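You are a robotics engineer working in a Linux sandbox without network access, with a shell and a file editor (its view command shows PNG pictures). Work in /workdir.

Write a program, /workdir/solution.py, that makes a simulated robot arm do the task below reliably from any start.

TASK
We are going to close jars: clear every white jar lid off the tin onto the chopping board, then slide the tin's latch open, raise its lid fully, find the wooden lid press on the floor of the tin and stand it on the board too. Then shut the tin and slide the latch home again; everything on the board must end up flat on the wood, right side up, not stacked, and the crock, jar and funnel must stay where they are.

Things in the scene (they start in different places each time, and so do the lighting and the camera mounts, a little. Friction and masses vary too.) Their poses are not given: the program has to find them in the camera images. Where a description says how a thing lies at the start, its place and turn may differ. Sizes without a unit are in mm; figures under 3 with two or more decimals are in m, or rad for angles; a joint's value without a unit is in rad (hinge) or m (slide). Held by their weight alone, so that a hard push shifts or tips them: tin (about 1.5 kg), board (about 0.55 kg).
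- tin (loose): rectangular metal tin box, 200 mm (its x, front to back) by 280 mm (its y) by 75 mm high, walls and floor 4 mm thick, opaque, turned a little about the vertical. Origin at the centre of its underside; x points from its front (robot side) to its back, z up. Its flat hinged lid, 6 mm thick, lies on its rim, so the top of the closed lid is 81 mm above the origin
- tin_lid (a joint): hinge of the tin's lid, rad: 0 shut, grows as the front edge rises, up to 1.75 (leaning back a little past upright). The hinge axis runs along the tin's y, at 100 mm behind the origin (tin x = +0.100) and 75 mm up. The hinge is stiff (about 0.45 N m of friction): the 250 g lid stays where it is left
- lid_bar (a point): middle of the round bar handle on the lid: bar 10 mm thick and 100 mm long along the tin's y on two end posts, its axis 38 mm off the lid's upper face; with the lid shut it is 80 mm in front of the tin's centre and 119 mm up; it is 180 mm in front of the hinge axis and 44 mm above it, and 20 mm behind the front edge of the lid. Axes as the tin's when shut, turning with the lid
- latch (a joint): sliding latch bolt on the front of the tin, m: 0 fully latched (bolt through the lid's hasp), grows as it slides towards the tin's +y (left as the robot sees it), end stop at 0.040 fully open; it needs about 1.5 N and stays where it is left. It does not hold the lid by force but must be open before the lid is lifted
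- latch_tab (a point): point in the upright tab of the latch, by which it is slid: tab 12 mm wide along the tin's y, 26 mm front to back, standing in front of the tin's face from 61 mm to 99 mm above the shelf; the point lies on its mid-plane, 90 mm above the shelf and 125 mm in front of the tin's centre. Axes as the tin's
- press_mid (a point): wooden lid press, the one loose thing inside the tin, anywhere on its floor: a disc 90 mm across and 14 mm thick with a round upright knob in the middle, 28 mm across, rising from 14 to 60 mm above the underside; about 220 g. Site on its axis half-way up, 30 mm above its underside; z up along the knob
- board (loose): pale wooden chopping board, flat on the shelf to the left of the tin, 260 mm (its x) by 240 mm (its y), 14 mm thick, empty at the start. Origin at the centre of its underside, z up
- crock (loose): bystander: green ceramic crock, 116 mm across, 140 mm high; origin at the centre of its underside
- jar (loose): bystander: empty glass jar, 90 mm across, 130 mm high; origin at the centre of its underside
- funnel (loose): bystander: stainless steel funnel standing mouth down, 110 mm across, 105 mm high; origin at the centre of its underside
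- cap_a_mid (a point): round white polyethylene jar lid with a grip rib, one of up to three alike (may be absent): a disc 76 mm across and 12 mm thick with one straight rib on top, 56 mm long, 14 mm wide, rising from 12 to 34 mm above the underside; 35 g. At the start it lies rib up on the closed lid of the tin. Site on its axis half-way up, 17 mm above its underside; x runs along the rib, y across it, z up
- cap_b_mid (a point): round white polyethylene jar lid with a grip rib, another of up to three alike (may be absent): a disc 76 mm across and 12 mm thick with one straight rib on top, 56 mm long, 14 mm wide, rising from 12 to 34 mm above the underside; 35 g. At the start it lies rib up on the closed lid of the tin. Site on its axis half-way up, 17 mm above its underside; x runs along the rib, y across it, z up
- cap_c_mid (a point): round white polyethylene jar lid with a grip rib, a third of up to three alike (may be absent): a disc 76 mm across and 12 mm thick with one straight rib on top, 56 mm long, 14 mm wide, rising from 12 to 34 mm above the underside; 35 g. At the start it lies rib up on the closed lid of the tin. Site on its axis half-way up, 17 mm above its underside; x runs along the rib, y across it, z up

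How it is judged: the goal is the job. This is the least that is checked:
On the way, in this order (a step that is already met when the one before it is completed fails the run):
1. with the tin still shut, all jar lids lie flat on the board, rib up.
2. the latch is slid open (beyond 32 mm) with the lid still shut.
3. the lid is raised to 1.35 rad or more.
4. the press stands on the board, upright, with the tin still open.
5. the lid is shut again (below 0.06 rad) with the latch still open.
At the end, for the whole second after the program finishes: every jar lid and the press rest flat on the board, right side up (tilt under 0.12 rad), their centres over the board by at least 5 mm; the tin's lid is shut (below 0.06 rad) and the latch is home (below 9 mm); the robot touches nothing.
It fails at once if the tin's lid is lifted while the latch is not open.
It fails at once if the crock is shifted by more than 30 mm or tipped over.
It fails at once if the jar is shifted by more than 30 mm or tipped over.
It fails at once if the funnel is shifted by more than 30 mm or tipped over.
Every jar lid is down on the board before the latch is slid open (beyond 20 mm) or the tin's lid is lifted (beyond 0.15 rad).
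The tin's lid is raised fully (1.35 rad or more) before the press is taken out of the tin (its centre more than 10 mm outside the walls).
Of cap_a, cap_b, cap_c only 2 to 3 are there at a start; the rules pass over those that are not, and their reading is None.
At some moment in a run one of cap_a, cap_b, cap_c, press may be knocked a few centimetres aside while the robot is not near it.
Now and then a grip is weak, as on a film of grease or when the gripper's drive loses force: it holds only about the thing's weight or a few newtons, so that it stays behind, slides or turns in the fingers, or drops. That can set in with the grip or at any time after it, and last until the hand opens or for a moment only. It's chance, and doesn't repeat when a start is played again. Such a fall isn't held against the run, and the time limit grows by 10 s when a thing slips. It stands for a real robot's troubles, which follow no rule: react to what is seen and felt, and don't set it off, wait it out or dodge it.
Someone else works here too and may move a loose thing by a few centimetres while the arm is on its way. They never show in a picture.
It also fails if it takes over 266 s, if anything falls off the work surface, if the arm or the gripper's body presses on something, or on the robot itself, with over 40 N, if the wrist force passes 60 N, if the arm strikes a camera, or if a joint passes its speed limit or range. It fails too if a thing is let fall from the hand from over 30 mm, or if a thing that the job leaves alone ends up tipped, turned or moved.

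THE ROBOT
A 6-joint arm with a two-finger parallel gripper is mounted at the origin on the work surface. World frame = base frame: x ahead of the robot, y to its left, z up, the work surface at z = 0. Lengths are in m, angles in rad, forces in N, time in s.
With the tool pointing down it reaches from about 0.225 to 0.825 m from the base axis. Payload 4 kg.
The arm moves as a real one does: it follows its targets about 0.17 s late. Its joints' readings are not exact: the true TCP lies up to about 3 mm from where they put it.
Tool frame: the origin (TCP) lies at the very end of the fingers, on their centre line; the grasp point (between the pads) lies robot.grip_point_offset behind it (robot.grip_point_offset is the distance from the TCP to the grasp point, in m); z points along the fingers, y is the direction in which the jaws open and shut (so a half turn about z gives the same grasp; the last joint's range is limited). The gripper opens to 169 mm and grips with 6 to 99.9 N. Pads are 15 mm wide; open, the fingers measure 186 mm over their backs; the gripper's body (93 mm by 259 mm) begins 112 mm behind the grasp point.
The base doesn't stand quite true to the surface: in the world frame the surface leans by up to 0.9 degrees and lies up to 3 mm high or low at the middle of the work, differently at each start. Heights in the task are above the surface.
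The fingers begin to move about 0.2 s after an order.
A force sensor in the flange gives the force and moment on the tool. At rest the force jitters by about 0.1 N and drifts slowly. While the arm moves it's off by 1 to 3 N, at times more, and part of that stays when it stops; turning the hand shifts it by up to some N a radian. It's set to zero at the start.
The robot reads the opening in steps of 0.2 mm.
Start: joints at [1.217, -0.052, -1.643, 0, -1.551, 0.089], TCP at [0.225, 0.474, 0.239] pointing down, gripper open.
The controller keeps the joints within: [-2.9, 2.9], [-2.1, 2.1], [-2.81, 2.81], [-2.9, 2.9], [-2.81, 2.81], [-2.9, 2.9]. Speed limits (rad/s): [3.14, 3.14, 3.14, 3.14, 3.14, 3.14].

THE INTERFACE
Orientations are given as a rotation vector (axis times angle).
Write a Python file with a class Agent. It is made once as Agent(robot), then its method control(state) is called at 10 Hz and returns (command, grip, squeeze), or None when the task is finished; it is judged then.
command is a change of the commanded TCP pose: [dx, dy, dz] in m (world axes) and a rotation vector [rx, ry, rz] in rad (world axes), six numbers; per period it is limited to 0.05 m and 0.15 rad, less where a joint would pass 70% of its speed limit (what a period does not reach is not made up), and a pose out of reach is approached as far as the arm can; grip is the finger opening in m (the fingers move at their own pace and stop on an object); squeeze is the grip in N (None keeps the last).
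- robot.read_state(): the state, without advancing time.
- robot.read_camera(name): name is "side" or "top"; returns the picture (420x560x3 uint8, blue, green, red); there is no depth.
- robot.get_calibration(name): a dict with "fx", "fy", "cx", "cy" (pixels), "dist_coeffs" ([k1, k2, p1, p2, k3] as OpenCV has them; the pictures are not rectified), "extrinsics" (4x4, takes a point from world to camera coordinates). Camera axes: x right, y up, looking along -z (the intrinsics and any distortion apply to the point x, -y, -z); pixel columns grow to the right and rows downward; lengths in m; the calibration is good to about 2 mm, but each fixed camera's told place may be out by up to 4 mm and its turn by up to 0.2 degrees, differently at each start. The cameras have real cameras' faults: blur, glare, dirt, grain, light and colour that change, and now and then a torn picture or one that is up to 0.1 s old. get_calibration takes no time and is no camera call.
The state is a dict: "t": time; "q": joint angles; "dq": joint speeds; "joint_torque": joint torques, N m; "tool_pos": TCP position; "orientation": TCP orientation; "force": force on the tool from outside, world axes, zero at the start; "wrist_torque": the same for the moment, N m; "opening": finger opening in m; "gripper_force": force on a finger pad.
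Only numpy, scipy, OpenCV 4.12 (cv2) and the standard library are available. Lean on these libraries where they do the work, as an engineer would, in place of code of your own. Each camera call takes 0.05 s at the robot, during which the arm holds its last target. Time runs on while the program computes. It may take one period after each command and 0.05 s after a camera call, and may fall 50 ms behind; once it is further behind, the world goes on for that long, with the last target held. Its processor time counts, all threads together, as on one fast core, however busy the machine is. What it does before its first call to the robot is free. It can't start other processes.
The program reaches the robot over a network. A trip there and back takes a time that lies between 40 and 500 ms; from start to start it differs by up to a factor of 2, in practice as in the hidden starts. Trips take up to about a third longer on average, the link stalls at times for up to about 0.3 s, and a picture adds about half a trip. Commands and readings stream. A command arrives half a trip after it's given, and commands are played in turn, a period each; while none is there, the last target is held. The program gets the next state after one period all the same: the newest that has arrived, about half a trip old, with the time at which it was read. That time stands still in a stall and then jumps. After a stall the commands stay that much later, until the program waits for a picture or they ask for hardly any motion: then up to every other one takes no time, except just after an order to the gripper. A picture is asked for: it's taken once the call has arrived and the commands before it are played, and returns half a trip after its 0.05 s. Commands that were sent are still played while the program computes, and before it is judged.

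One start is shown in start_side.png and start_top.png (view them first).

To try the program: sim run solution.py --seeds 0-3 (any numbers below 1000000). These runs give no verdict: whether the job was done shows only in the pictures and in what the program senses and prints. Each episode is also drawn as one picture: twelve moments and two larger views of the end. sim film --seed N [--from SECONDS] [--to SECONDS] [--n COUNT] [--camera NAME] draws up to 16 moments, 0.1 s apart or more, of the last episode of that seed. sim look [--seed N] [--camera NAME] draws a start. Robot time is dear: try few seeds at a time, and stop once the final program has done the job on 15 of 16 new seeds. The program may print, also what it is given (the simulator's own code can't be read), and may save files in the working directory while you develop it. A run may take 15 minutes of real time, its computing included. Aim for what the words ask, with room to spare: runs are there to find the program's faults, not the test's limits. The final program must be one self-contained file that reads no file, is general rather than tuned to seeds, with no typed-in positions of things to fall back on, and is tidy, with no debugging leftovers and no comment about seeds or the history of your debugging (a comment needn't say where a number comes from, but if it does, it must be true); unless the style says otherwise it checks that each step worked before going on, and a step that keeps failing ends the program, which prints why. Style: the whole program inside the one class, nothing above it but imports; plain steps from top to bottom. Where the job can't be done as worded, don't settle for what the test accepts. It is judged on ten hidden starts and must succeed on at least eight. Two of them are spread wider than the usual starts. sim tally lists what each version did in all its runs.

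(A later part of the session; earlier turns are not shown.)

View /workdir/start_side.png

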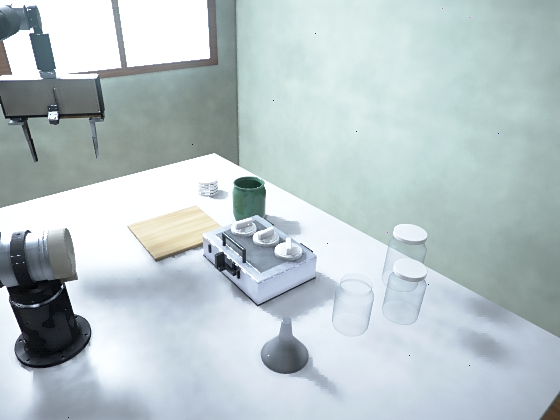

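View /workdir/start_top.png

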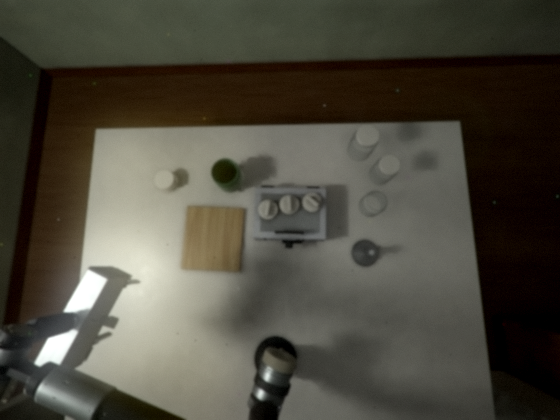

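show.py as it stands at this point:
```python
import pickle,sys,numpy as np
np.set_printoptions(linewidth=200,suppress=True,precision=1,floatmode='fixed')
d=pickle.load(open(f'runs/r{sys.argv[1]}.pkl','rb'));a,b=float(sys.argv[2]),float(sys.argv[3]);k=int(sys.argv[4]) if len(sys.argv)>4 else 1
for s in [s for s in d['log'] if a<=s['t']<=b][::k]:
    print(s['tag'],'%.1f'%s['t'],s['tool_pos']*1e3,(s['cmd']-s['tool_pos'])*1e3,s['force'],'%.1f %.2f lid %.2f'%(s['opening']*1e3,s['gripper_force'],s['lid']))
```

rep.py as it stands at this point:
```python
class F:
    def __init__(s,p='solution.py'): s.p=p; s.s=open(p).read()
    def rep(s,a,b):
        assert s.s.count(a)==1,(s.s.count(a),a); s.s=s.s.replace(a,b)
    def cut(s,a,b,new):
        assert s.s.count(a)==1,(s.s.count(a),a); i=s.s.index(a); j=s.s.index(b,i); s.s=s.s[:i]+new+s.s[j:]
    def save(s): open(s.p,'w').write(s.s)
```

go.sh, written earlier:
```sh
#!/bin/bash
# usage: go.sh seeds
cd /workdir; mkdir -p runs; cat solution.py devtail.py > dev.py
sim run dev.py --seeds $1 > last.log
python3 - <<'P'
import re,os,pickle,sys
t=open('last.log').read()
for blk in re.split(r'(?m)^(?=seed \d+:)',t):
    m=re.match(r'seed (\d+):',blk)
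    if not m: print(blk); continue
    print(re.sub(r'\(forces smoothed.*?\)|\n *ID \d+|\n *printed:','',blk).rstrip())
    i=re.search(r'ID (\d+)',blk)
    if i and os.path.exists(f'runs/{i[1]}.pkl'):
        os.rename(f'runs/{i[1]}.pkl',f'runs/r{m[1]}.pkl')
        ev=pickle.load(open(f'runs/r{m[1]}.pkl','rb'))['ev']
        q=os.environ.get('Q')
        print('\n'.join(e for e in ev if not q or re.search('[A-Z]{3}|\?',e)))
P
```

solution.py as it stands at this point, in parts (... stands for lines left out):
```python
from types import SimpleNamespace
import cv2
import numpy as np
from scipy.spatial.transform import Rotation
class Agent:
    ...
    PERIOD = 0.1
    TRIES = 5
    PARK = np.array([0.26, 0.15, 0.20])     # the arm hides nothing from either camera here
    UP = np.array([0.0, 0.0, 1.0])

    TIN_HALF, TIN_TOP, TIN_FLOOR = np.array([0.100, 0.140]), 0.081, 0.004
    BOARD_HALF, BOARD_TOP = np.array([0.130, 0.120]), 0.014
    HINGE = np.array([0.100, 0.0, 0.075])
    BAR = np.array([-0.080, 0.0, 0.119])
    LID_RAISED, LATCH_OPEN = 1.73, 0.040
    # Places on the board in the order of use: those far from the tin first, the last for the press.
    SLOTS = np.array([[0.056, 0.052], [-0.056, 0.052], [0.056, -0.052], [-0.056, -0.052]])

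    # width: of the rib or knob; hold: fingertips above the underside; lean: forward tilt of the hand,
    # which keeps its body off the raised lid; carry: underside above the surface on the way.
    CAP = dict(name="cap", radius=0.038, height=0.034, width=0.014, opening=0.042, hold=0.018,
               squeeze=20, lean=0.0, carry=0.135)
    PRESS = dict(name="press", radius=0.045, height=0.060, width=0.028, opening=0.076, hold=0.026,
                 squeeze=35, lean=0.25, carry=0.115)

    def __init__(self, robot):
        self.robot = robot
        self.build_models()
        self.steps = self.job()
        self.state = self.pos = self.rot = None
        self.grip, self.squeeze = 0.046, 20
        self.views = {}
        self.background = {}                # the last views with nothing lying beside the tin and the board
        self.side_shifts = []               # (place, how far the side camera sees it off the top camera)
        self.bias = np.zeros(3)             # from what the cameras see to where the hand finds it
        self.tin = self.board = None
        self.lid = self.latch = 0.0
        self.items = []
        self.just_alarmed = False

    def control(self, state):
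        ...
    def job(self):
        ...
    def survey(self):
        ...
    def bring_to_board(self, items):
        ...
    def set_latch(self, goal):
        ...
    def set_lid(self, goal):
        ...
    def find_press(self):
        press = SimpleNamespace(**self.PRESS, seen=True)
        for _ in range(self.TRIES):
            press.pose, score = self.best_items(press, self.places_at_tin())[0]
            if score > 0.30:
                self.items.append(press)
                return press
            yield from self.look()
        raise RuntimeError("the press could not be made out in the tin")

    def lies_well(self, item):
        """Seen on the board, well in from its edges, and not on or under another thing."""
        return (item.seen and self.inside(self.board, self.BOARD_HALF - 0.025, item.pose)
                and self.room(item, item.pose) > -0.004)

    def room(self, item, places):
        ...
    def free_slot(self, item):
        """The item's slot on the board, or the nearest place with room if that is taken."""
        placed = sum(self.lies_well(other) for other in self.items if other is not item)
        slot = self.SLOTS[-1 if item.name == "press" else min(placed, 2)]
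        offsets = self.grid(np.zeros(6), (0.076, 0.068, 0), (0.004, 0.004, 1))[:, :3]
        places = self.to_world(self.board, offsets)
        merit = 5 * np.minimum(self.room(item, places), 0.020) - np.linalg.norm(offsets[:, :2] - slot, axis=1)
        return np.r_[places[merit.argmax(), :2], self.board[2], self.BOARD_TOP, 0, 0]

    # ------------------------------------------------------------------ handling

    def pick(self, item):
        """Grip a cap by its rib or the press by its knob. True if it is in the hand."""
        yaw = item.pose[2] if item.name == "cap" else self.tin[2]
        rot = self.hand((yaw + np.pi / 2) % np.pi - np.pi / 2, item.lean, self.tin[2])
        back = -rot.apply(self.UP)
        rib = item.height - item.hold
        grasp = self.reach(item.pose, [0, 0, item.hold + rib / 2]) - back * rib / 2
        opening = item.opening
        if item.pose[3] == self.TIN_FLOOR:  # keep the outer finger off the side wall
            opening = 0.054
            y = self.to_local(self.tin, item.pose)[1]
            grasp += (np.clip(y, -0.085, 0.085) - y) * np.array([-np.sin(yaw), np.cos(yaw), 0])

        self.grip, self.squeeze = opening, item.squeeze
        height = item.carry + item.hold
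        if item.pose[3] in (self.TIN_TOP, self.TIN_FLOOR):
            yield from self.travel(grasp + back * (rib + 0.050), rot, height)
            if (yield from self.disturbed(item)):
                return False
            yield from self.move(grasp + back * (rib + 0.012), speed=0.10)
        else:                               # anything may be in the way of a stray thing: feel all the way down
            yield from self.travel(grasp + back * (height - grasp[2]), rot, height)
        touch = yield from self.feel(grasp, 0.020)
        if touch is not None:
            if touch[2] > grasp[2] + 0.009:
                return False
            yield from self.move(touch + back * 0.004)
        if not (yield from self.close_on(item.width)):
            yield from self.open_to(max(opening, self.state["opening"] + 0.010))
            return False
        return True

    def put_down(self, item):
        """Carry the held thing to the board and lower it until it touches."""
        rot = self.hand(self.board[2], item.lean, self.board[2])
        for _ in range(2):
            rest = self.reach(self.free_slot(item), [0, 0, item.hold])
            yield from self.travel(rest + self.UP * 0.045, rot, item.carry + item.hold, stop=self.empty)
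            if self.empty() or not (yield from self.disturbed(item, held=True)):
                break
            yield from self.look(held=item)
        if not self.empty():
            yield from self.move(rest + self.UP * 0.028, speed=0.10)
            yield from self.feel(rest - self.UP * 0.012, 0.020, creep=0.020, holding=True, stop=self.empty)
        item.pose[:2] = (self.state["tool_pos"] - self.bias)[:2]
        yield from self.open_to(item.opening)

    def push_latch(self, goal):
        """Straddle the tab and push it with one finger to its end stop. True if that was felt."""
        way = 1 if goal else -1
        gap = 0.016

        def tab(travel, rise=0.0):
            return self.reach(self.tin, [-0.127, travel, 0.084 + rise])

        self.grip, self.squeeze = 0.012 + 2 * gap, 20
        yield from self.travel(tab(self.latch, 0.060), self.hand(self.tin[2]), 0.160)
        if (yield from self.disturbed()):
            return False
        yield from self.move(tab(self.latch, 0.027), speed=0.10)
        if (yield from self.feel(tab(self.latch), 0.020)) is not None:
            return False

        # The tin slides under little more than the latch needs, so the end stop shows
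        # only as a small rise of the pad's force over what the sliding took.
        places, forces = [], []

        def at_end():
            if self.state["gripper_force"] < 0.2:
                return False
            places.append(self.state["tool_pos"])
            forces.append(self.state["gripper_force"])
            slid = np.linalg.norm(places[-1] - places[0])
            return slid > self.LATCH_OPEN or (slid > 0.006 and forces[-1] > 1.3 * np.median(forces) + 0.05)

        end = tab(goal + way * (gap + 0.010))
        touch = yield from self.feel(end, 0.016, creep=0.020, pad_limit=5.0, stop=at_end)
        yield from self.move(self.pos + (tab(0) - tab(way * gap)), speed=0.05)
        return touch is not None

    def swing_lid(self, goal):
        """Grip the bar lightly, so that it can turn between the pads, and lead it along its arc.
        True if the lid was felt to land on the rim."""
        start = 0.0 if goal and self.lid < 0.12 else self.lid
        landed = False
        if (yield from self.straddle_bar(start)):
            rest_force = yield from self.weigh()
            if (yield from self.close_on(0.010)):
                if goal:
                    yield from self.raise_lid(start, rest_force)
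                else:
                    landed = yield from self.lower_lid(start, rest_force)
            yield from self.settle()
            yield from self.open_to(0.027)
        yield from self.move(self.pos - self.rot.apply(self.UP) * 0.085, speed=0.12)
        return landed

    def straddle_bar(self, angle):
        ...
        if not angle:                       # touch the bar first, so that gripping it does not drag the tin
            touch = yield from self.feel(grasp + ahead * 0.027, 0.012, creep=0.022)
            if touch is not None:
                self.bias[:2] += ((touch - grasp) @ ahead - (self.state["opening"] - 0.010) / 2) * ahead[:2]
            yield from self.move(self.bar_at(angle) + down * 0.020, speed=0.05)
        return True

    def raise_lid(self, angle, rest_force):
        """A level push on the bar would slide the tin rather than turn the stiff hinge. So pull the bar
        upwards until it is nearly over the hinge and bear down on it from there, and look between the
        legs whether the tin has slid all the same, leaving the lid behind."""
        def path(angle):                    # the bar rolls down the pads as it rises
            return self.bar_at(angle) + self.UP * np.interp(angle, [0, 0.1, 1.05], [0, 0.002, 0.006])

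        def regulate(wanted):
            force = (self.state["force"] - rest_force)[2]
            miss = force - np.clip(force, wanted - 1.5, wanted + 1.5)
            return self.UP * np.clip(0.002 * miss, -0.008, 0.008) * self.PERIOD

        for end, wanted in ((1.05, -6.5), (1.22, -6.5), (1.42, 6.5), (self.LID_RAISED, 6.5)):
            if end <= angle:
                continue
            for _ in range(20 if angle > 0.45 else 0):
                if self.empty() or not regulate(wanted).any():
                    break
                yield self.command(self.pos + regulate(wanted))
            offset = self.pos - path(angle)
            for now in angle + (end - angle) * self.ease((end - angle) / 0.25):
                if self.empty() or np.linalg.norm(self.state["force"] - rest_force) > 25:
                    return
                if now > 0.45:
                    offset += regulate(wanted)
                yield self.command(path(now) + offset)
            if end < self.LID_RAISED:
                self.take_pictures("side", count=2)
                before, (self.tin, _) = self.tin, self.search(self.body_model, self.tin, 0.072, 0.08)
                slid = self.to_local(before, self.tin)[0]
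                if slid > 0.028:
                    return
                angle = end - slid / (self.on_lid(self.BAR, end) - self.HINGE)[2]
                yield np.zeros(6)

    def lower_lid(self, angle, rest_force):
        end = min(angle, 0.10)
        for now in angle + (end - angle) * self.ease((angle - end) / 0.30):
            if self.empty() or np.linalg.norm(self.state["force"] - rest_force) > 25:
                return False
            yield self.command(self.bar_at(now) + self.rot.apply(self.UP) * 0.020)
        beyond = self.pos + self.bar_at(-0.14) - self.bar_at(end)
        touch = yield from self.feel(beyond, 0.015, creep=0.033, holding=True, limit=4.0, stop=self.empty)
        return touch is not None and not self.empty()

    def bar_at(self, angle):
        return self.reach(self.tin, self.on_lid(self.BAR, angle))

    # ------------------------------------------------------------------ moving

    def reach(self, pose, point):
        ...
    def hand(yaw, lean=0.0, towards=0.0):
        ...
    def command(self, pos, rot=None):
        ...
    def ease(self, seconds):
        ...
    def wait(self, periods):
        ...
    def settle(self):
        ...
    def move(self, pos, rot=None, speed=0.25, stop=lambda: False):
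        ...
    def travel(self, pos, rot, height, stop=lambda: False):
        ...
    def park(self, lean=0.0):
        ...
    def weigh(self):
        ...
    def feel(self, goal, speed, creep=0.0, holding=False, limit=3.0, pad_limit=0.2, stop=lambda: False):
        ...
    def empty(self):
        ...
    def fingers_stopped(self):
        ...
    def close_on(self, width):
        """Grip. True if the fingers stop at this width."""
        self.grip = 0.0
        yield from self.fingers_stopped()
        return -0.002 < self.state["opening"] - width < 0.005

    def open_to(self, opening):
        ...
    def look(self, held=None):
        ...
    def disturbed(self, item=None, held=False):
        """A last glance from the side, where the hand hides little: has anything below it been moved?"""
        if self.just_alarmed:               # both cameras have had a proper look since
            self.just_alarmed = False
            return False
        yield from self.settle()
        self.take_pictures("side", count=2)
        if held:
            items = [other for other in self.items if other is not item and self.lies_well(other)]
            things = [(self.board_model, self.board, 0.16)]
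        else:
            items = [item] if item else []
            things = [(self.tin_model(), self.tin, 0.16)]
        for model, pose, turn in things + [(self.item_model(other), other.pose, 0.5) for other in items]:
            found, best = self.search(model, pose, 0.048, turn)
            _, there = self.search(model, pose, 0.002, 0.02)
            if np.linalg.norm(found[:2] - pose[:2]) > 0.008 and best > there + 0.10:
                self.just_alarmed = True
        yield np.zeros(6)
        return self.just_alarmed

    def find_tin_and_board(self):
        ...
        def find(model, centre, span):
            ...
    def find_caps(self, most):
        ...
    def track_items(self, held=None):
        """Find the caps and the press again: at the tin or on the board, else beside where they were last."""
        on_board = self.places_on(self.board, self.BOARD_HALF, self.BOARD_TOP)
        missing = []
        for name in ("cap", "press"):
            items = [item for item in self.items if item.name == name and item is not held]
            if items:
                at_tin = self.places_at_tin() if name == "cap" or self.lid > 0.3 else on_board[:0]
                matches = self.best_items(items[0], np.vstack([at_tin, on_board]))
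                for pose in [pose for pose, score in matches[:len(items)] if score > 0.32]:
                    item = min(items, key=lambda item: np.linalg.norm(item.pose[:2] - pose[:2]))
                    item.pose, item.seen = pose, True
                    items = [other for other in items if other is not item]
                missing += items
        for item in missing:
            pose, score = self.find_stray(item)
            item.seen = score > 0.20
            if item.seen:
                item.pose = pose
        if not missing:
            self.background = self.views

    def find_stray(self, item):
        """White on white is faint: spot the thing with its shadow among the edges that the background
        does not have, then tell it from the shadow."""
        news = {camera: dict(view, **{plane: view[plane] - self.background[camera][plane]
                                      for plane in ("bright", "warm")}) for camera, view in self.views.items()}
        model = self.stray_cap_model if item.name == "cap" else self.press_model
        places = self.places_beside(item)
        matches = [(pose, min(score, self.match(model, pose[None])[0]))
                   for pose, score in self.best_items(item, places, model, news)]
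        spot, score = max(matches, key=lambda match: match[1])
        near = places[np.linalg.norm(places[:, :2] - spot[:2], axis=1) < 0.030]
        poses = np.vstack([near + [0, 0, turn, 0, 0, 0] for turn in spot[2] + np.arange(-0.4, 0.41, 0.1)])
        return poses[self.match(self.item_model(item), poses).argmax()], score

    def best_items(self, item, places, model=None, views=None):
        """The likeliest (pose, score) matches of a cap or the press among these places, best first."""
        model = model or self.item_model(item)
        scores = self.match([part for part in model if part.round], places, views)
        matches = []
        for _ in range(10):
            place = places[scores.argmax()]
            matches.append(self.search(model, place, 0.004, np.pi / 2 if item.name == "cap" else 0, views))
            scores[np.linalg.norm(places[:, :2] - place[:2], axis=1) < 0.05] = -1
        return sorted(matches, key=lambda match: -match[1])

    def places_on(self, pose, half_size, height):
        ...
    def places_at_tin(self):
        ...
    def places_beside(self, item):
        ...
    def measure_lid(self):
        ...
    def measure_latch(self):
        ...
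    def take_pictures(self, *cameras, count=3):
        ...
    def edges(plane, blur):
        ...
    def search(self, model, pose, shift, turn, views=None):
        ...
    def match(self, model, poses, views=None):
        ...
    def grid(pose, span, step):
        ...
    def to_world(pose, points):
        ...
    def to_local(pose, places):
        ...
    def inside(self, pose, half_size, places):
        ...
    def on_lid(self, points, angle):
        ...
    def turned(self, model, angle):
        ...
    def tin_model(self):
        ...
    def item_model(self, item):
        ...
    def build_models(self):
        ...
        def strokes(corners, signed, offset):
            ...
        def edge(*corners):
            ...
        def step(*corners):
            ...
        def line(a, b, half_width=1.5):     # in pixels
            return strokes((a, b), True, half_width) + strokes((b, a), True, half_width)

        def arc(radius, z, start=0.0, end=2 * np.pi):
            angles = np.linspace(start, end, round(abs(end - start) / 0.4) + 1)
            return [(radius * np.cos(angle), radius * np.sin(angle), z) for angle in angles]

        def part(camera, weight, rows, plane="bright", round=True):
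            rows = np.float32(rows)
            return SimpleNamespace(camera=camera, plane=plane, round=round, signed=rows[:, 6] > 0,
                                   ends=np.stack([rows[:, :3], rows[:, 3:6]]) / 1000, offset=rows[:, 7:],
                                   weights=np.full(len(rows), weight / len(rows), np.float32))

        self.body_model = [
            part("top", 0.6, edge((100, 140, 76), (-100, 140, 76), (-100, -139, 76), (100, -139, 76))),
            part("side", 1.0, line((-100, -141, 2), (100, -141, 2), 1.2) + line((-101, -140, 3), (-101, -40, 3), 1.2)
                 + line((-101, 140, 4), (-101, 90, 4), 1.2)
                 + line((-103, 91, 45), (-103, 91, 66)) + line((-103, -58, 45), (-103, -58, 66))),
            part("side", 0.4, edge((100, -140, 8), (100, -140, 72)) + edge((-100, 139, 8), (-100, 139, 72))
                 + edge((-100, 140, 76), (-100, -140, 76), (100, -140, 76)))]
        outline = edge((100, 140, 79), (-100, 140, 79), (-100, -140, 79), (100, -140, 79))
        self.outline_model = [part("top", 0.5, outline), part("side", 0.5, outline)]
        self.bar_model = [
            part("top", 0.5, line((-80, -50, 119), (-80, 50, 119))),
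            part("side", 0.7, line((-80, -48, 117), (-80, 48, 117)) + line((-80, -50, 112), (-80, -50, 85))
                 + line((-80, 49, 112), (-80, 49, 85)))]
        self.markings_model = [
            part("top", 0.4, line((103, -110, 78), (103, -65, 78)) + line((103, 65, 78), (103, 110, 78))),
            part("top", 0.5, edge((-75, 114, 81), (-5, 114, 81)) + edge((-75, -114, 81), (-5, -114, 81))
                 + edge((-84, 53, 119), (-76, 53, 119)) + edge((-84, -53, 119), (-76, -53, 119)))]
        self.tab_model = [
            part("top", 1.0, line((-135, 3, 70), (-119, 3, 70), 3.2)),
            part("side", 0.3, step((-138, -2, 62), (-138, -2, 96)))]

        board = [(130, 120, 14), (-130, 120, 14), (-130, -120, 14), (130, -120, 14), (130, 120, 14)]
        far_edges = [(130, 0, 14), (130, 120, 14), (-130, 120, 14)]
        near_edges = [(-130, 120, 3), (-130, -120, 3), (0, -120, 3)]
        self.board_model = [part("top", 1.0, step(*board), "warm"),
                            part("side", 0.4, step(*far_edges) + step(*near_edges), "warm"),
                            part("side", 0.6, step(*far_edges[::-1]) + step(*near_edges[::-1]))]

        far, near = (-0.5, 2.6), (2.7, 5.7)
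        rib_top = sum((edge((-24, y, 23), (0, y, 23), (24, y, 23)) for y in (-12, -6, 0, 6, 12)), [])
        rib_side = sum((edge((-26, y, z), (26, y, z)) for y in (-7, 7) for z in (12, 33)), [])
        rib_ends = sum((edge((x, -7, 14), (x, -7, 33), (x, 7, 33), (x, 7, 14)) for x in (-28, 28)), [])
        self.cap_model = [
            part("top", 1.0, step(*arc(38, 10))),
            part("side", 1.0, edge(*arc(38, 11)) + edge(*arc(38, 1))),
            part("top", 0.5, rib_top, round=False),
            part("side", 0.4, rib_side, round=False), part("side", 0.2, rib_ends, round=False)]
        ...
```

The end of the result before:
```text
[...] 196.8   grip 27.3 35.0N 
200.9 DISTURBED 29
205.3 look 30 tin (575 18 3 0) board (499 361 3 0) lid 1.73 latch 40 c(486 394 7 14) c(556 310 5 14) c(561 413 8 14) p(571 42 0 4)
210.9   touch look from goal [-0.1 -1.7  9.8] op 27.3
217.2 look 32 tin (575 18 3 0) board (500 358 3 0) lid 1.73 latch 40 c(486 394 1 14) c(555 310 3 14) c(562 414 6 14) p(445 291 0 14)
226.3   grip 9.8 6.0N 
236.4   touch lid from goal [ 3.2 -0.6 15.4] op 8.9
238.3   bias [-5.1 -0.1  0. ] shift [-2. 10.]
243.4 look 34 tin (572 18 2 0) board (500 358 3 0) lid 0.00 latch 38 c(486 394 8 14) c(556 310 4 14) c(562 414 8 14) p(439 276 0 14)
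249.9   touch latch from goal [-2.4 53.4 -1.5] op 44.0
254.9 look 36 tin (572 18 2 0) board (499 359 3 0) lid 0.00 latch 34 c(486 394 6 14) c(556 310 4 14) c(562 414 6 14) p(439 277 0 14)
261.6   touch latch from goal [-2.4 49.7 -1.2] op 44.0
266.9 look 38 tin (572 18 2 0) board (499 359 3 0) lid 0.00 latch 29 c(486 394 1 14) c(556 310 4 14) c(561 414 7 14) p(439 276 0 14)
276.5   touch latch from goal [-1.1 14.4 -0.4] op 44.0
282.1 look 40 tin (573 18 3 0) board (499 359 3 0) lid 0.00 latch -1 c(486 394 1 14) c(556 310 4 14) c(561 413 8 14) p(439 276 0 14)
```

```bash
cd /workdir && python3 show.py 43 146 154.5 2; python3 show.py 43 166 174 3; python3 show.py 46 225 236 3; cat lidtail.py
```

```text
lid 146.0 [ 781.7 -157.2  225.5] [ 1.5  0.4 -1.1] [-1.1  0.1  0.3] 27.1 0.00 lid 1.75
lid 146.2 [ 781.9 -157.2  224.1] [1.4 0.3 0.3] [-1.2  0.6  0.2] 27.1 0.00 lid 1.75
lid 146.4 [ 782.0 -157.2  224.0] [1.3 0.4 0.5] [-1.3  0.5  0.5] 27.1 0.00 lid 1.75
lid 146.6 [ 782.0 -157.2  223.9] [1.3 0.4 0.5] [-1.2  0.8  0.6] 27.1 0.00 lid 1.75
lid 146.8 [ 782.0 -157.2  223.9] [1.3 0.3 0.5] [-1.3  0.6  0.6] 27.1 0.00 lid 1.75
lid 147.0 [ 781.9 -157.2  223.9] [1.3 0.4 0.5] [-1.4  0.5  1.0] 15.1 0.00 lid 1.75
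lid 147.2 [ 781.9 -157.2  223.8] [1.4 0.4 0.6] [-2.0  0.6  0.9] 8.9 6.00 lid 1.75
lid 147.4 [ 781.9 -157.2  223.8] [0.4 0.3 1.0] [-2.3  0.6  0.8] 8.9 6.00 lid 1.75
lid 147.6 [ 781.9 -157.2  223.8] [-2.4  0.1  2.3] [-1.3  0.7  2.2] 8.9 5.99 lid 1.75
lid 147.8 [ 781.9 -157.2  223.7] [-7.1 -0.3  4.2] [-0.3  0.6  4.6] 8.9 6.00 lid 1.75
lid 148.0 [ 779.7 -156.5  223.8] [-11.1  -1.5   6.4] [ 1.9 -0.1 -0.8] 8.9 6.03 lid 1.75
lid 148.2 [ 773.1 -155.5  225.1] [-12.4  -3.2   7.6] [ 1.2  1.2 -4.0] 8.9 6.00 lid 1.75
lid 148.4 [ 764.6 -157.5  228.3] [-13.3  -1.9   7.0] [ 0.4  0.4 -6.2] 8.9 6.09 lid 1.75
lid 148.6 [ 757.6 -159.0  231.8] [-16.9  -1.2   5.7] [ 0.6  0.7 -5.8] 8.9 6.20 lid 1.75
lid 148.8 [ 748.3 -160.1  235.1] [-19.6  -1.2   4.2] [ 1.2  1.9 -5.4] 8.9 6.35 lid 1.75
lid 149.0 [ 737.7 -160.9  237.4] [-22.0  -1.3   2.9] [ 0.8  0.8 -5.6] 8.9 6.49 lid 1.75
lid 149.2 [ 725.7 -161.9  239.1] [-23.9  -1.5   1.3] [ 1.2 -0.5 -4.8] 8.9 6.52 lid 1.75
lid 149.4 [ 714.1 -163.0  240.0] [-26.8  -1.6  -0.7] [ 2.1  0.4 -5.9] 9.1 6.54 lid 1.75
lid 149.6 [ 698.2 -163.9  239.7] [-25.8  -1.9  -2.7] [ 0.4 -0.1 -5.7] 9.1 6.52 lid 1.75
lid 149.8 [ 684.2 -165.0  238.4] [-26.8  -2.0  -5.1] [ 2.2  0.3 -5.1] 9.1 6.51 lid 1.75
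lid 150.0 [ 671.7 -166.7  237.8] [-29.2  -1.5  -9.5] [3.1 0.5 1.5] 9.1 6.17 lid 1.75
lid 150.2 [ 657.5 -168.1  237.7] [-29.5  -1.3 -15.6] [ 3.2  0.9 11.4] 8.9 5.98 lid 1.75
lid 150.4 [ 642.6 -169.5  233.5] [-28.4  -0.9 -18.8] [ 1.5  0.3 10.9] 8.9 6.00 lid 1.75
lid 150.6 [ 628.3 -170.8  227.1] [-27.1  -0.7 -20.8] [ 0.1  0.7 10.7] 8.9 6.00 lid 1.75
lid 150.8 [ 614.1 -172.0  219.3] [-24.8  -0.4 -22.3] [-1.1  0.7 11.6] 8.9 6.00 lid 1.75
lid 151.0 [ 598.7 -173.2  209.9] [-20.2  -0.0 -22.8] [-0.8  1.6 10.8] 8.9 6.00 lid 1.75
lid 151.2 [ 586.9 -174.4  200.8] [-17.9   0.4 -23.7] [-2.7  0.7 11.5] 8.9 6.00 lid 1.75
lid 151.4 [ 575.5 -175.9  190.8] [-14.8   1.2 -23.9] [-7.5  3.0 18.5] 8.7 13.58 lid 1.75
lid 151.6 [ 571.4 -176.3  188.2] [-10.6   1.6 -21.3] [-7.5  2.8 37.3] 8.4 35.75 lid 1.75
lid 151.8 [ 569.2 -176.6  186.8] [ -8.4   1.9 -20.0] [-7.2  5.0 39.5] 8.4 41.16 lid 1.75
lid 152.0 [ 568.8 -176.6  186.5] [ -8.0   1.9 -19.7] [-8.0  5.2 40.9] 8.2 43.16 lid 1.75
lid 152.2 [ 568.8 -176.6  186.5] [ -8.0   1.9 -19.6] [-8.1  4.7 41.5] 8.2 43.29 lid 1.75
lid 152.4 [ 568.8 -176.6  186.5] [ -8.0   1.9 -19.7] [-7.9  4.9 41.3] 8.2 43.30 lid 1.75
lid 152.6 [ 568.8 -176.6  186.5] [ -8.0   1.9 -19.6] [-7.8  5.2 41.3] 8.2 43.31 lid 1.75
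lid 152.8 [ 568.8 -176.6  186.5] [ -8.0   1.9 -19.6] [-8.1  5.0 41.2] 8.2 43.31 lid 1.75
lid 153.0 [ 574.0 -176.2  186.2] [-13.3   1.5 -19.4] [ 4.7  4.6 33.4] 25.1 57.83 lid 1.75
lid 153.2 [ 574.0 -176.2  186.2] [-13.5   1.4 -17.0] [ 4.6  4.7 33.9] 25.1 57.86 lid 1.75
lid 153.4 [ 574.0 -176.2  186.2] [-15.4   1.3  -1.1] [ 4.7  4.4 33.7] 25.1 57.86 lid 1.75
lid 153.6 [ 573.4 -176.1  186.4] [-17.7   1.0  22.6] [ 7.3 -1.1 23.2] 26.2 62.21 lid 1.75
lid 153.8 [ 561.6 -174.8  190.7] [-8.8 -0.6 42.4] [ 2.5  0.4 -1.1] 26.9 14.72 lid 1.75
lid 154.0 [ 550.8 -176.7  209.5] [ 0.1  1.2 39.4] [-2.9 -1.7 -2.4] 27.1 1.33 lid 1.75
look 154.2 [ 550.0 -176.6  232.1] [-0.9  2.9 19.2] [-3.5  0.7 -2.3] 27.1 1.32 lid 1.75
look 154.4 [ 549.4 -176.4  247.0] [-12.3  16.0   4.3] [-2.2  0.3 -1.4] 27.1 1.01 lid 1.75
lid 166.1 [ 541.5 -173.8  226.3] [0.7 0.1 0.2] [-1.3  0.6  0.5] 27.1 0.00 lid 0.94
lid 166.4 [ 541.7 -173.8  225.4] [0.5 0.1 1.0] [-1.4  0.4  0.2] 27.1 0.00 lid 0.94
lid 166.7 [ 541.7 -173.8  225.4] [0.5 0.1 1.1] [-1.2  0.3  0.1] 27.1 0.00 lid 0.94
lid 167.0 [ 542.1 -173.8  225.4] [0.2 0.1 1.1] [ 0.4  1.9 -2.0] 9.5 1.94 lid 0.94
lid 167.3 [ 542.0 -173.8  225.3] [-0.2  0.1  1.0] [-0.4  0.7  0.0] 9.3 5.98 lid 0.94
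lid 167.6 [ 541.9 -173.8  225.1] [-6.1 -0.3 -1.5] [-1.5  1.0  5.0] 9.3 5.69 lid 0.94
lid 167.9 [ 536.3 -174.2  222.6] [-12.2  -0.8  -4.9] [-0.2  0.2  3.2] 9.3 5.81 lid 0.94
lid 168.2 [ 526.2 -174.9  217.3] [-17.4  -1.3  -8.9] [-0.4  0.4  1.5] 9.1 5.80 lid 0.94
lid 168.5 [ 510.9 -175.8  208.2] [-18.7  -1.7 -12.6] [ 1.7  0.7 -0.6] 9.1 6.10 lid 0.94
lid 168.8 [ 494.1 -176.8  196.2] [-18.0  -1.9 -16.2] [ 2.3  1.6 -0.1] 8.9 6.04 lid 0.94
lid 169.1 [ 477.8 -178.2  181.1] [-15.5  -1.5 -18.3] [0.8 1.6 0.6] 8.9 6.00 lid 0.94
lid 169.4 [ 463.3 -179.5  164.1] [-11.8  -1.0 -18.3] [ 0.8  1.8 -0.1] 8.9 6.01 lid 0.94
lid 169.7 [ 452.0 -180.4  147.0] [ -7.9  -0.6 -16.0] [0.9 2.7 0.8] 8.9 5.98 lid 0.94
lid 170.0 [ 444.4 -181.1  132.3] [ -4.5  -0.3 -11.6] [0.6 1.4 0.2] 8.9 5.97 lid 0.94
lid 170.3 [ 439.6 -181.5  121.0] [-1.1 -0.0 -4.1] [-0.6  2.3  1.0] 8.9 5.99 lid 0.94
lid 170.6 [ 437.8 -181.6  116.2] [0.6 0.1 0.7] [-0.5  2.3  0.9] 8.9 6.00 lid 0.94
lid 170.9 [ 437.6 -181.6  115.6] [-0.2  0.1 -3.1] [-1.2  2.2  1.9] 8.9 6.00 lid 0.94
lid 171.2 [ 436.5 -181.7  112.0] [ 0.0  0.1 -3.9] [-3.0  2.7  2.1] 8.9 6.00 lid 0.94
lid 171.5 [ 435.8 -182.2  108.2] [-0.1  0.5 -3.6] [-3.5  1.2  2.4] 8.9 6.00 lid 0.94
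lid 171.8 [ 435.0 -182.5  104.2] [ 0.4  0.8 -1.4] [-3.2  1.2  2.0] 8.9 6.00 lid 0.94
lid 172.1 [ 434.5 -182.7  102.0] [ 0.5  0.9 -0.9] [-3.4  1.2  2.2] 8.9 6.00 lid 0.94
lid 172.4 [ 434.5 -182.5  100.4] [ 0.1  0.7 -1.0] [-3.7 -1.3  2.5] 8.9 6.00 lid 0.94
lid 172.7 [ 434.3 -182.3   98.6] [-0.1  0.5 -1.1] [-2.7 -1.5  2.2] 8.9 6.00 lid 0.94
lid 173.0 [ 433.9 -182.2   97.0] [-0.2  0.3 -1.2] [-2.6 -1.6  1.8] 8.9 6.00 lid 0.94
lid 173.3 [ 433.6 -182.1   95.5] [-0.2  0.2 -1.4] [-1.3 -1.8  1.3] 8.9 6.00 lid 0.94
lid 173.6 [ 433.6 -182.1   95.1] [0.0 0.3 0.1] [-3.8 -0.5 10.8] 8.9 6.00 lid 0.94
lid 173.9 [ 433.7 -182.1   94.6] [-0.1  0.2  0.7] [-3.9 -0.1 11.5] 8.9 6.00 lid 0.94
lid 225.0 [743.5  24.9 226.8] [ 1.1  0.8 -0.9] [-0.3 -1.1 -0.0] 27.1 0.00 lid 1.73
lid 225.3 [743.7  24.9 225.6] [0.9 0.8 0.3] [-0.6 -1.4  0.2] 27.1 0.00 lid 1.73
lid 225.6 [743.7  24.9 225.5] [0.9 0.8 0.4] [-0.5 -1.1  0.5] 27.1 0.00 lid 1.73
lid 225.9 [743.7  24.9 225.5] [0.9 0.8 0.4] [-0.7 -1.1  0.6] 27.1 0.00 lid 1.73
lid 226.2 [745.6  25.1 225.8] [-1.0  0.6  0.1] [ 1.0 -0.6  0.9] 9.8 6.00 lid 1.73
lid 226.5 [745.6  25.1 225.8] [-3.3  0.5  1.0] [ 0.6 -0.4  0.9] 9.8 5.99 lid 1.73
lid 226.8 [744.5  24.9 225.8] [-8.6  0.4  3.5] [ 3.4 -0.5  3.5] 9.8 6.00 lid 1.73
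lid 227.1 [735.8  24.1 226.0] [-10.2   0.8   6.7] [ 1.6 -0.4 -2.7] 9.8 6.01 lid 1.73
lid 227.4 [725.9  23.3 229.5] [-14.2   0.9   6.7] [ 1.2 -0.5 -5.7] 9.8 6.00 lid 1.73
lid 227.7 [714.9  23.4 234.3] [-20.1   0.1   4.8] [ 1.7 -1.0 -5.5] 9.8 6.00 lid 1.73
lid 228.0 [699.6  23.1 238.0] [-24.3  -0.5   2.4] [ 1.1 -1.1 -5.7] 9.8 6.00 lid 1.73
lid 228.3 [682.2  22.3 240.3] [-28.3  -0.7  -0.8] [ 2.8 -1.0 -4.5] 9.8 6.00 lid 1.73
lid 228.6 [661.4  21.2 241.6] [-30.0  -0.6  -5.8] [ 2.7 -0.5  2.4] 9.8 5.99 lid 1.73
lid 228.9 [639.3  20.5 240.1] [-30.3  -0.9 -11.0] [1.8 0.4 8.6] 9.8 6.01 lid 1.73
lid 229.2 [616.3  19.8 235.3] [-29.1  -1.1 -15.8] [-0.6 -0.5  9.5] 9.8 6.00 lid 1.73
lid 229.5 [592.2  18.9 225.9] [-25.2  -1.1 -18.6] [-1.4  0.3 10.2] 9.8 6.00 lid 1.73
lid 229.8 [570.7  18.0 214.1] [-21.5  -1.1 -20.9] [-2.9 -0.7  9.5] 9.5 5.96 lid 1.73
lid 230.1 [551.2  17.3 199.9] [-17.1  -1.0 -22.0] [-4.5 -0.8  9.7] 8.9 5.89 lid 1.73
lid 230.4 [535.5  16.5 184.7] [-13.6  -0.8 -22.1] [-3.6 -1.1  7.3] 8.9 6.00 lid 1.73
lid 230.7 [521.8  15.7 168.4] [ -9.1  -0.5 -20.2] [-3.9 -0.3  5.5] 8.9 6.00 lid 1.73
lid 231.0 [513.5  15.0 152.7] [ -7.6   0.0 -17.2] [-3.2  0.6  4.0] 8.9 6.00 lid 1.73
lid 231.3 [506.7  14.3 139.0] [ -5.2   0.5 -13.4] [-4.2 -1.0  2.8] 8.9 6.00 lid 1.73
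lid 231.6 [501.9  13.9 128.5] [-2.9  0.8 -9.3] [-3.9 -0.6  2.6] 8.9 6.00 lid 1.73
lid 231.9 [498.8  13.6 120.6] [-0.6  1.0 -3.7] [-3.9 -0.7  3.1] 8.9 6.00 lid 1.73
lid 232.2 [497.4  13.5 117.0] [ 0.8  1.1 -0.1] [-3.5 -0.8  3.0] 8.9 6.00 lid 1.73
lid 232.5 [497.3  13.5 116.5] [-0.1  1.1 -4.0] [-3.6 -0.2  3.1] 8.9 6.00 lid 1.73
lid 232.8 [496.6  13.5 113.6] [-0.4  1.1 -5.5] [-3.7 -1.1  2.6] 8.9 6.00 lid 1.73
lid 233.1 [495.7  13.5 109.4] [-0.2  1.0 -4.8] [-3.4 -2.5  2.6] 8.9 6.00 lid 1.73
lid 233.4 [494.8  13.6 105.5] [ 0.3  0.9 -2.7] [-3.4 -1.8  2.4] 8.9 6.00 lid 1.73
lid 233.7 [494.3  13.6 103.4] [ 0.3  0.9 -2.3] [-3.9 -1.1  2.1] 8.9 6.00 lid 1.73
lid 234.0 [493.9  13.6 101.3] [ 0.4  0.9 -2.0] [-3.7 -0.9  2.4] 8.9 6.00 lid 1.73
lid 234.3 [493.5  13.6  99.5] [ 0.4  0.9 -1.9] [-3.3 -1.4  2.2] 8.9 6.00 lid 1.73
lid 234.6 [493.1  13.5  97.7] [ 0.4  0.9 -1.9] [-3.6 -1.4  2.3] 8.9 6.00 lid 1.73
lid 234.9 [492.7  13.5  96.0] [ 0.4  0.9 -1.9] [-3.2 -1.0  2.3] 8.9 6.00 lid 1.73
lid 235.2 [492.3  13.5  94.2] [ 0.4  0.9 -1.9] [-3.3 -1.5  1.9] 8.9 6.00 lid 1.73
lid 235.5 [491.9  13.5  92.5] [ 0.4  0.8 -1.9] [-3.4 -1.3  2.2] 8.9 6.00 lid 1.73
lid 235.8 [491.5  13.5  90.7] [ 0.4  0.9 -1.9] [-3.2 -1.5  1.4] 8.9 6.00 lid 1.73

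_Dev = Agent
class Agent(_Dev):
    def job(s):
        yield from s.survey()
        s.items=[]
        yield from s.set_latch(s.LATCH_OPEN)
        yield from s.set_lid(s.LID_RAISED)
        yield from s.set_lid(0.0)
```

```bash
cd /workdir && cp solution.py v5.py && cat > /tmp/e1.py <<'EOF'
import sys; sys.path.insert(0,'/workdir')
from rep import F
f=F()
f.rep('''    LID_RAISED, LATCH_OPEN = 1.73, 0.040
''','''    LID_RAISED, LATCH_OPEN = 1.73, 0.040
    # The legs of a swing of the lid: the angle at the end and the downward force on the bar on the way.
    RAISING = ((1.05, -6.5), (1.22, -6.5), (1.42, 6.5), (LID_RAISED, 6.5))
    LOWERING = ((1.53, -3.0), (1.15, 6.0), (0.70, 4.0), (0.10, 2.0))
''')
f.rep('''        self.items = []
        self.just_alarmed = False
''','''        self.items = []
        self.landing = np.inf               # how far above the expected height the last thing touched the board
        self.just_alarmed = False
''')
f.rep('''            press.pose, score = self.best_items(press, self.places_at_tin())[0]
            if score > 0.30:
                self.items.append(press)
''','''            pose, score = self.best_items(press, self.places_at_tin())[0]
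            if score > 0.30:
                self.note(press, pose)
                self.items.append(press)
''')
f.rep("press = SimpleNamespace(**self.PRESS, seen=True)","press = SimpleNamespace(**self.PRESS)")
f.rep("self.BOARD_HALF - 0.025, item.pose","self.BOARD_HALF - 0.020, item.pose")
f.cut('''        """The item's slot on the board, or the nearest''','''    # ------------------------------------------------------------------ handling''',
'''        """The item's slot on the board, or the nearest place with room if that is taken."""
        placed = sum(self.lies_well(other) for other in self.items if other is not item)
        slot = self.SLOTS[-1 if item.name == "press" else min(placed, 2)]
        offsets = self.grid(np.zeros(6), (0.096, 0.088, 0), (0.004, 0.004, 1))[:, :3]
        places = self.to_world(self.board, offsets)
        crowding = np.interp(self.room(item, places), [-0.100, 0.008, 0.020], [3.0, 0.030, 0])
        overhang = np.maximum(abs(offsets[:, :2]) + item.radius - self.BOARD_HALF, 0).sum(axis=1)
        x, y = self.to_local(self.tin, places).T
        by_raised_lid = (self.lid > 0.3) & (x > 0.055) & (y < 0.29)     # no room there for the gripper's body
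        cost = np.linalg.norm(offsets[:, :2] - slot, axis=1) + crowding + 4 * overhang + 5 * by_raised_lid
        return np.r_[places[cost.argmin(), :2], self.board[2], self.BOARD_TOP, 0, 0]

''')
f.rep('''            opening = 0.054
            y = self.to_local(self.tin, item.pose)[1]
''','''            y = self.to_local(self.tin, item.pose)[1]
            opening = np.clip(2 * (0.112 - abs(y)), 0.054, opening)
''')
f.cut('''        """Carry the held thing to the board and lower it until it touches."""''','''    def push_latch''',
'''        while not (yield from self.lower_onto_board(item)):
            yield from self.look(held=item)
        item.pose[:2] = (self.state["tool_pos"] - self.bias)[:2]
        yield from self.open_to(item.opening)

    def lower_onto_board(self, item):
        """Carry the held thing over and lower it until it touches. False if something has got in the way."""
        rest = self.reach(self.free_slot(item), [0, 0, item.hold])
        rot = self.hand(self.board[2], item.lean, self.board[2])
        yield from self.travel(rest + self.UP * 0.045, rot, item.carry + item.hold, stop=self.empty)
        if self.empty():
            return True
        if (yield from self.disturbed(item, held=True)):
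            return False
        yield from self.feel(rest - self.UP * 0.012, 0.020, creep=0.020, holding=True, stop=self.empty)
        if self.empty():
            return True
        usual, self.landing = self.landing, self.pos[2] - rest[2]
        return self.landing < usual + 0.008

''')
f.rep('''        touch = yield from self.feel(end, 0.016, creep=0.020, pad_limit=5.0, stop=at_end)
''','''        touch = yield from self.feel(end, 0.016, creep=0.020, limit=8.0, pad_limit=5.0, stop=at_end)
''')
f.rep('''        return touch is not None

    def swing_lid''','''        return touch is not None and np.linalg.norm(touch - end) < 0.020

    def swing_lid''')
f.rep('''            if (yield from self.close_on(0.010)):
                if goal:
                    yield from self.raise_lid(start, rest_force)
                else:
                    landed = yield from self.lower_lid(start, rest_force)
''','''            if (yield from self.close_on(0.010)):
                arrived = yield from self.lead_bar(start, goal > start, rest_force)
                if arrived and not goal:
                    beyond = self.pos + self.bar_at(-0.14) - self.bar_at(min(start, self.LOWERING[-1][0]))
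                    touch = yield from self.feel(beyond, 0.015, creep=0.033, holding=True, limit=4.0, stop=self.empty)
                    landed = touch is not None and not self.empty()
''')
f.cut('''    def raise_lid(self''','''    def bar_at(self''','''    def lead_bar(self, angle, rising, rest_force):
        """A level push on the bar would slide the tin rather than turn the stiff hinge. So pull the bar
        upwards until it is nearly over the hinge and bear down on it from there, and look between the
        legs whether the tin has slid all the same, leaving the lid behind. True if the way was gone."""
        def path(angle):                    # the bar rolls down the pads as it rises
            return self.bar_at(angle) + self.UP * rising * np.interp(angle, [0, 0.1, 1.05], [0, 0.002, 0.006])

        def regulate(wanted):
            force = (self.state["force"] - rest_force)[2]
            miss = force - np.clip(force, wanted - 1.5, wanted + 1.5)
            return self.UP * np.clip(0.002 * miss, -0.008, 0.008) * self.PERIOD

        legs = self.RAISING if rising else self.LOWERING
        for end, wanted in legs:
            if (end <= angle) if rising else (end >= angle):
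                continue
            for _ in range(20 if angle > 0.45 else 0):
                if self.empty() or not regulate(wanted).any():
                    break
                yield self.command(self.pos + regulate(wanted))
            offset = self.pos - path(angle)
            for now in angle + (end - angle) * self.ease(abs(end - angle) / 0.25):
                if self.empty() or np.linalg.norm(self.state["force"] - rest_force) > 20:
                    yield self.command(self.state["tool_pos"])
                    return False
                if now > 0.45:
                    offset += regulate(wanted)
                yield self.command(path(now) + offset)
            if end != legs[-1][0]:
                self.take_pictures("side", count=2)
                before, (self.tin, _) = self.tin, self.search(self.body_model, self.tin, 0.072, 0.08)
                slid = self.to_local(before, self.tin)[0]
                if abs(slid) > 0.028:
                    return False
                angle = end - slid / (self.on_lid(self.BAR, end) - self.HINGE)[2]
                yield np.zeros(6)
        return True

''')
f.rep('''        """Grip. True if the fingers stop at this width."""''','''        """Grip. True if the fingers stop at this width and press about as hard as ordered."""''')
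f.rep('''        return -0.002 < self.state["opening"] - width < 0.005
''','''        return -0.002 < self.state["opening"] - width < 0.005 and self.state["gripper_force"] > self.squeeze / 2
''')
f.rep("pose[:2]) > 0.008 and best","pose[:2]) > 0.012 and best")
f.rep('''                    item.pose, item.seen = pose, True
''','''                    self.note(item, pose)
''')
f.rep('''    def find_stray(self''','''    def note(self, item, pose):
        """Take a match as the item's pose. Shadows in the tin pull it off the press; the wood's colour does not."""
        if pose[3] == self.TIN_FLOOR and item.name == "press":
            pose, _ = self.search([part for part in self.press_model if part.plane == "warm"], pose, 0.024, 0)
        item.pose, item.seen = pose, True

    def find_stray(self''')
f.rep('plane="bright", round=True','plane="bright", circular=True')
f.rep('plane=plane, round=round','plane=plane, circular=circular')
f.s=f.s.replace('round=False','circular=False').replace('part.round]','part.circular]')
f.save()
EOF
python3 /tmp/e1.py && python3 -c "import solution" && awk 'length>120' solution.py; ./go.sh 43,45,46
```

```text

seed 43: ran (203.75 s, 6.5 s of it while the program computed)
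  peaks : {'wrist_N': 12.72, 'joint_speed': 0.55}; upsets: ['cap_c knocked at 26.4 s']
    Done.
2.1 survey 0 tin (594 -172 5 0) board (517 180 -2 0) lid 0.00 latch 2 c(580 -160 -39 81) c(624 -256 8 81) c(615 -80 -79 81)
10.3   grip 13.8 20.0N 
11.3   LOST put
16.4 look 2 tin (594 -172 5 0) board (517 180 -2 0) lid 0.00 latch 2 c(579 -160 -39 81) c(624 -256 8 81) c(616 -81 -76 81)
23.2   grip 14.0 2.0N BAD
24.1 PICK FAILED
29.1 look 4 tin (594 -172 5 0) board (517 180 -2 0) lid 0.00 latch 2 c(626 -172 -30 81) c(625 -256 9 81) c(616 -81 -74 81)
35.7   grip 13.8 19.9N 
43.9   touch put from goal [-0.3  0.3  9.6] op 14.0
49.8 look 7 tin (594 -172 5 0) board (517 181 -2 0) lid 0.00 latch 2 c(626 -172 -29 81) c(626 -256 6 81) c(575 232 -11 14)
56.6   grip 13.8 20.0N 
63.9   touch put from goal [-0.1 -0.2 15.7] op 13.8
69.2 look 10 tin (593 -172 5 0) board (517 182 -2 0) lid 0.00 latch 2 c(462 236 -14 14) c(624 -256 8 81) c(575 232 -11 14)
76.2   grip 14.0 19.7N 
84.4   touch put from goal [-0.8 -0.4  9. ] op 14.0
90.0 look 13 tin (593 -172 5 0) board (517 182 -2 0) lid 0.00 latch 2 c(462 236 -12 14) c(569 132 -3 14) c(575 232 -11 14)
101.2   touch latch from goal [-0.  -8.6 -0.7] op 44.0
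106.7 look 15 tin (593 -172 5 0) board (517 182 -2 0) lid 0.00 latch 40 c(462 236 -14 14) c(569 132 -2 14) c(575 232 -11 14)
116.2   touch lid from goal [-12.7  -0.3  -2. ] op 40.0
118.0   grip 9.3 6.0N 
122.5   leg tin [ 1. -2. -5.] F [-3.9  0.9 -3. ]
123.9   leg tin [ 6.  1. 10.] F [-3.2  1.  -7.4]
126.3   leg tin [3. 0. 0.] F [-3.9  0.5  4.5]
131.2   bias [-0.8 -0.1  0. ] shift [7.  0.5]
136.0 look 17 tin (604 -172 5 0) board (517 182 -2 0) lid 1.75 latch 41 c(462 236 -12 14) c(569 132 -3 14) c(575 232 -11 14)
144.1   grip 27.3 35.0N 
152.3   touch put from goal [ 0.4 -0.  10.2] op 27.3
157.7 look 20 tin (603 -172 5 0) board (517 182 -2 0) lid 1.75 latch 41 c(462 236 -14 14) c(569 132 -3 14) c(575 232 -12 14) p(454 130 0 14)
167.0   grip 8.9 6.0N 
168.8   leg tin [-2.  0.  0.] F [ 1.4  1.4 -5.5]
171.8   leg tin [-2. -1.  0.] F [0.3 2.  5. ]
174.3   leg tin [ 0.  0. -5.] F [0.5 2.4 1.2]
179.5   touch lid from goal [ 4.7 -0.1 27.8] op 8.9
181.4   bias [-0.8 -0.1  0. ] shift [7.  0.5]
186.2 look 22 tin (600 -172 4 0) board (517 182 -2 0) lid 0.00 latch 39 c(462 236 -14 14) c(569 132 -4 14) c(575 232 -11 14) p(454 130 0 14)
196.7   touch latch from goal [-1.6 11.  -1.2] op 44.0
202.4 look 24 tin (601 -173 5 0) board (517 182 -2 0) lid 0.00 latch -1 c(462 236 -14 14) c(569 132 -4 14) c(575 232 -11 14) p(454 130 0 14)
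seed 45: ran (176.38 s, 5.46 s of it while the program computed)
  peaks : {'wrist_N': 14.41, 'joint_speed': 0.54}; upsets: ['cap_a knocked at 40.0 s']
    Done.
2.1 survey 0 tin (578 -153 4 0) board (500 200 1 0) lid 0.00 latch -1 c(614 -148 -74 81) c(619 -235 -74 81) c(585 -68 0 81)
10.1   grip 13.8 19.9N 
17.4   touch put from goal [ 2.4 -0.  12.4] op 13.8
23.1 look 3 tin (577 -153 4 0) board (500 201 1 0) lid 0.01 latch -1 c(614 -147 -74 81) c(619 -235 -74 81) c(556 252 1 14)
29.7   grip 13.8 20.0N 
37.6   touch put from goal [-0.5 -0.2 12.3] op 13.8
43.2 look 6 tin (577 -153 4 0) board (500 202 1 0) lid 0.01 latch -1 c(444 252 3 14) c(618 -234 -75 81) c(538 200 1 14)
50.2   grip 13.8 19.9N 
58.0   touch put from goal [-0.3 -0.4 11.6] op 13.8
63.6 look 9 tin (577 -153 4 0) board (500 201 1 0) lid 0.00 latch -1 c(444 252 3 14) c(593 120 -3 14) c(538 200 -1 14)
75.1   touch latch from goal [-1.  -5.7 -0.8] op 44.0
80.4 look 11 tin (576 -152 4 0) board (501 201 1 0) lid 0.01 latch 38 c(444 252 3 14) c(592 120 -4 14) c(538 200 0 14)
88.9   touch lid from goal [-18.2  -0.7  -2.8] op 40.0
90.6   grip 9.5 6.0N 
95.1   leg tin [  0.   1. -10.] F [-3.2  1.9 -4.7]
96.9   leg tin [0. 1. 0.] F [-3.5  0.7 -4.4]
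98.9   leg tin [0. 1. 0.] F [-4.2  1.9  4.5]
103.7   bias [-6.3 -0.5  0. ] shift [-7.5 10.5]
108.1 look 13 tin (577 -151 4 0) board (501 201 1 0) lid 1.71 latch 37 c(444 252 3 14) c(593 120 -4 14) c(537 200 1 14)
116.0   grip 27.3 35.0N 
123.9   touch put from goal [ 0.   0.1 12.5] op 27.3
129.1 look 16 tin (574 -152 4 0) board (501 202 1 0) lid 1.74 latch 39 c(443 251 1 14) c(593 119 -3 14) c(538 200 -1 14) p(445 142 0 14)
138.2   grip 9.8 6.0N 
140.0   leg tin [3. 2. 0.] F [ 0.9  1.3 -5.4]
142.7   leg tin [-3. -1.  5.] F [0.4 4.5 7.4]
147.0   leg tin [  1.  -2. -15.] F [0.7 4.8 1.3]
153.0   touch lid from goal [ 4.9  0.5 24. ] op 8.9
154.9   bias [-6.3 -0.5  0. ] shift [-7.5 10.5]
159.8 look 18 tin (576 -152 3 0) board (501 201 1 0) lid 0.01 latch 37 c(443 251 1 14) c(593 120 -3 14) c(538 200 0 14) p(445 142 0 14)
169.6   touch latch from goal [-1.3 14.1 -0.9] op 44.0
175.0 look 20 tin (577 -152 4 0) board (501 201 1 0) lid 0.01 latch -1 c(443 251 1 14) c(593 120 -3 14) c(538 200 -1 14) p(445 142 0 14)
seed 46: ran (212.63 s, 7.78 s of it while the program computed)
  peaks : {'wrist_N': 11.99, 'joint_speed': 0.47}; upsets: ['cap_c knocked at 47.8 s']
    Done.
seed 43 drawn, picture: /workdir/pics/film_68_43.png
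seed 45 drawn, picture: /workdir/pics/film_68_45.png
seed 46 drawn, picture: /workdir/pics/film_68_46.png
3 run
2.0 survey 0 tin (570 20 1 0) board (499 360 3 0) lid 0.00 latch -0 c(552 12 -56 81) c(612 -66 -28 81) c(588 110 39 81)
10.2   grip 14.0 19.1N 
18.4   touch put from goal [1.1 0.8 9.2] op 14.0
24.9 look 3 tin (571 20 1 0) board (499 361 3 0) lid 0.00 latch -0 c(554 14 -61 81) c(612 -64 -24 81) c(556 413 6 14)
31.4   grip 13.8 19.9N 
40.0   touch put from goal [-0.3 -0.3  7.5] op 13.8
45.9 look 6 tin (571 20 1 0) board (499 362 3 0) lid 0.00 latch 1 c(440 406 -1 14) c(611 -64 -34 81) c(556 413 7 14)
52.4   grip 13.8 20.0N 
56.7 DISTURBED 8
61.6 look 9 tin (571 20 2 0) board (500 360 3 0) lid 0.00 latch -0 c(487 393 4 14) c(611 -64 -34 81) c(561 414 10 14)
69.7   touch look from goal [-0.4 -0.6  0.8] op 14.0
75.8 look 11 tin (571 20 1 0) board (499 361 3 0) lid 0.00 latch 1 c(487 393 4 14) c(556 297 -2 14) c(562 413 6 14)
87.5   touch latch from goal [-0.5 -3.9 -0.8] op 44.0
92.6 look 13 tin (570 22 1 0) board (499 361 3 0) lid 0.00 latch 38 c(487 393 4 14) c(556 297 -11 14) c(561 414 10 14)
101.9   touch lid from goal [-16.3  -0.4  -2.4] op 40.0
103.6   grip 9.8 6.0N 
108.1   leg tin [-0. -3. -5.] F [-2.7  0.1 -3.3]
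109.5   leg tin [ 3. -2. 10.] F [-2.9 -0.2 -7.4]
111.9   leg tin [8. 3. 0.] F [-3.6 -2.1  5.1]
116.1   bias [-4.5 -0.1  0. ] shift [-2. 10.]
120.6 look 15 tin (576 18 2 0) board (499 361 3 0) lid 1.75 latch 40 c(487 393 4 14) c(556 299 -1 14) c(561 412 7 14)
128.4   grip 27.3 35.0N 
132.3 DISTURBED 17
136.9 look 18 tin (577 18 2 0) board (499 360 3 0) lid 1.75 latch 42 c(486 393 2 14) c(556 299 -2 14) c(561 414 10 14) p(576 53 0 4)
143.2   touch look from goal [ 0.2 -1.5  9. ] op 27.3
148.1 look 20 tin (577 18 2 0) board (499 361 3 0) lid 1.75 latch 40 c(487 393 4 14) c(557 299 -1 14) c(561 414 10 14) p(576 53 0 4)
151.0 DISTURBED 21
155.4 look 22 tin (577 18 2 0) board (499 361 3 0) lid 1.75 latch 40 c(487 393 5 14) c(557 299 -1 14) c(561 414 10 14) p(576 53 0 4)
161.6   touch look from goal [ 0.1 -1.6  9. ] op 27.3
167.7 look 24 tin (577 18 2 0) board (500 359 3 0) lid 1.75 latch 40 c(486 393 0 14) c(556 298 -9 14) c(561 411 23 14) p(431 278 0 14)
176.7   grip 9.8 6.0N 
178.4   leg tin [-2.  0. -5.] F [ 0.7 -1.3 -5.8]
181.4   leg tin [0. 0. 0.] F [ 1.7 -0.1  6.2]
184.2   leg tin [ 0. -1. -5.] F [1.4 2.2 1.3]
189.5   touch lid from goal [ 5.4 -0.1 28.2] op 9.8
191.4   bias [-4.5 -0.1  0. ] shift [-2. 10.]
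196.4 look 26 tin (576 19 1 0) board (499 359 3 0) lid 0.00 latch 39 c(486 393 1 14) c(556 297 -9 14) c(561 413 10 14) p(438 294 0 14)
206.0   touch latch from goal [-1.2 14.3 -1. ] op 44.0
211.2 look 28 tin (577 19 1 0) board (499 360 3 0) lid 0.00 latch -1 c(486 393 1 14) c(556 297 -1 14) c(561 414 10 14) p(432 280 0 14)
```

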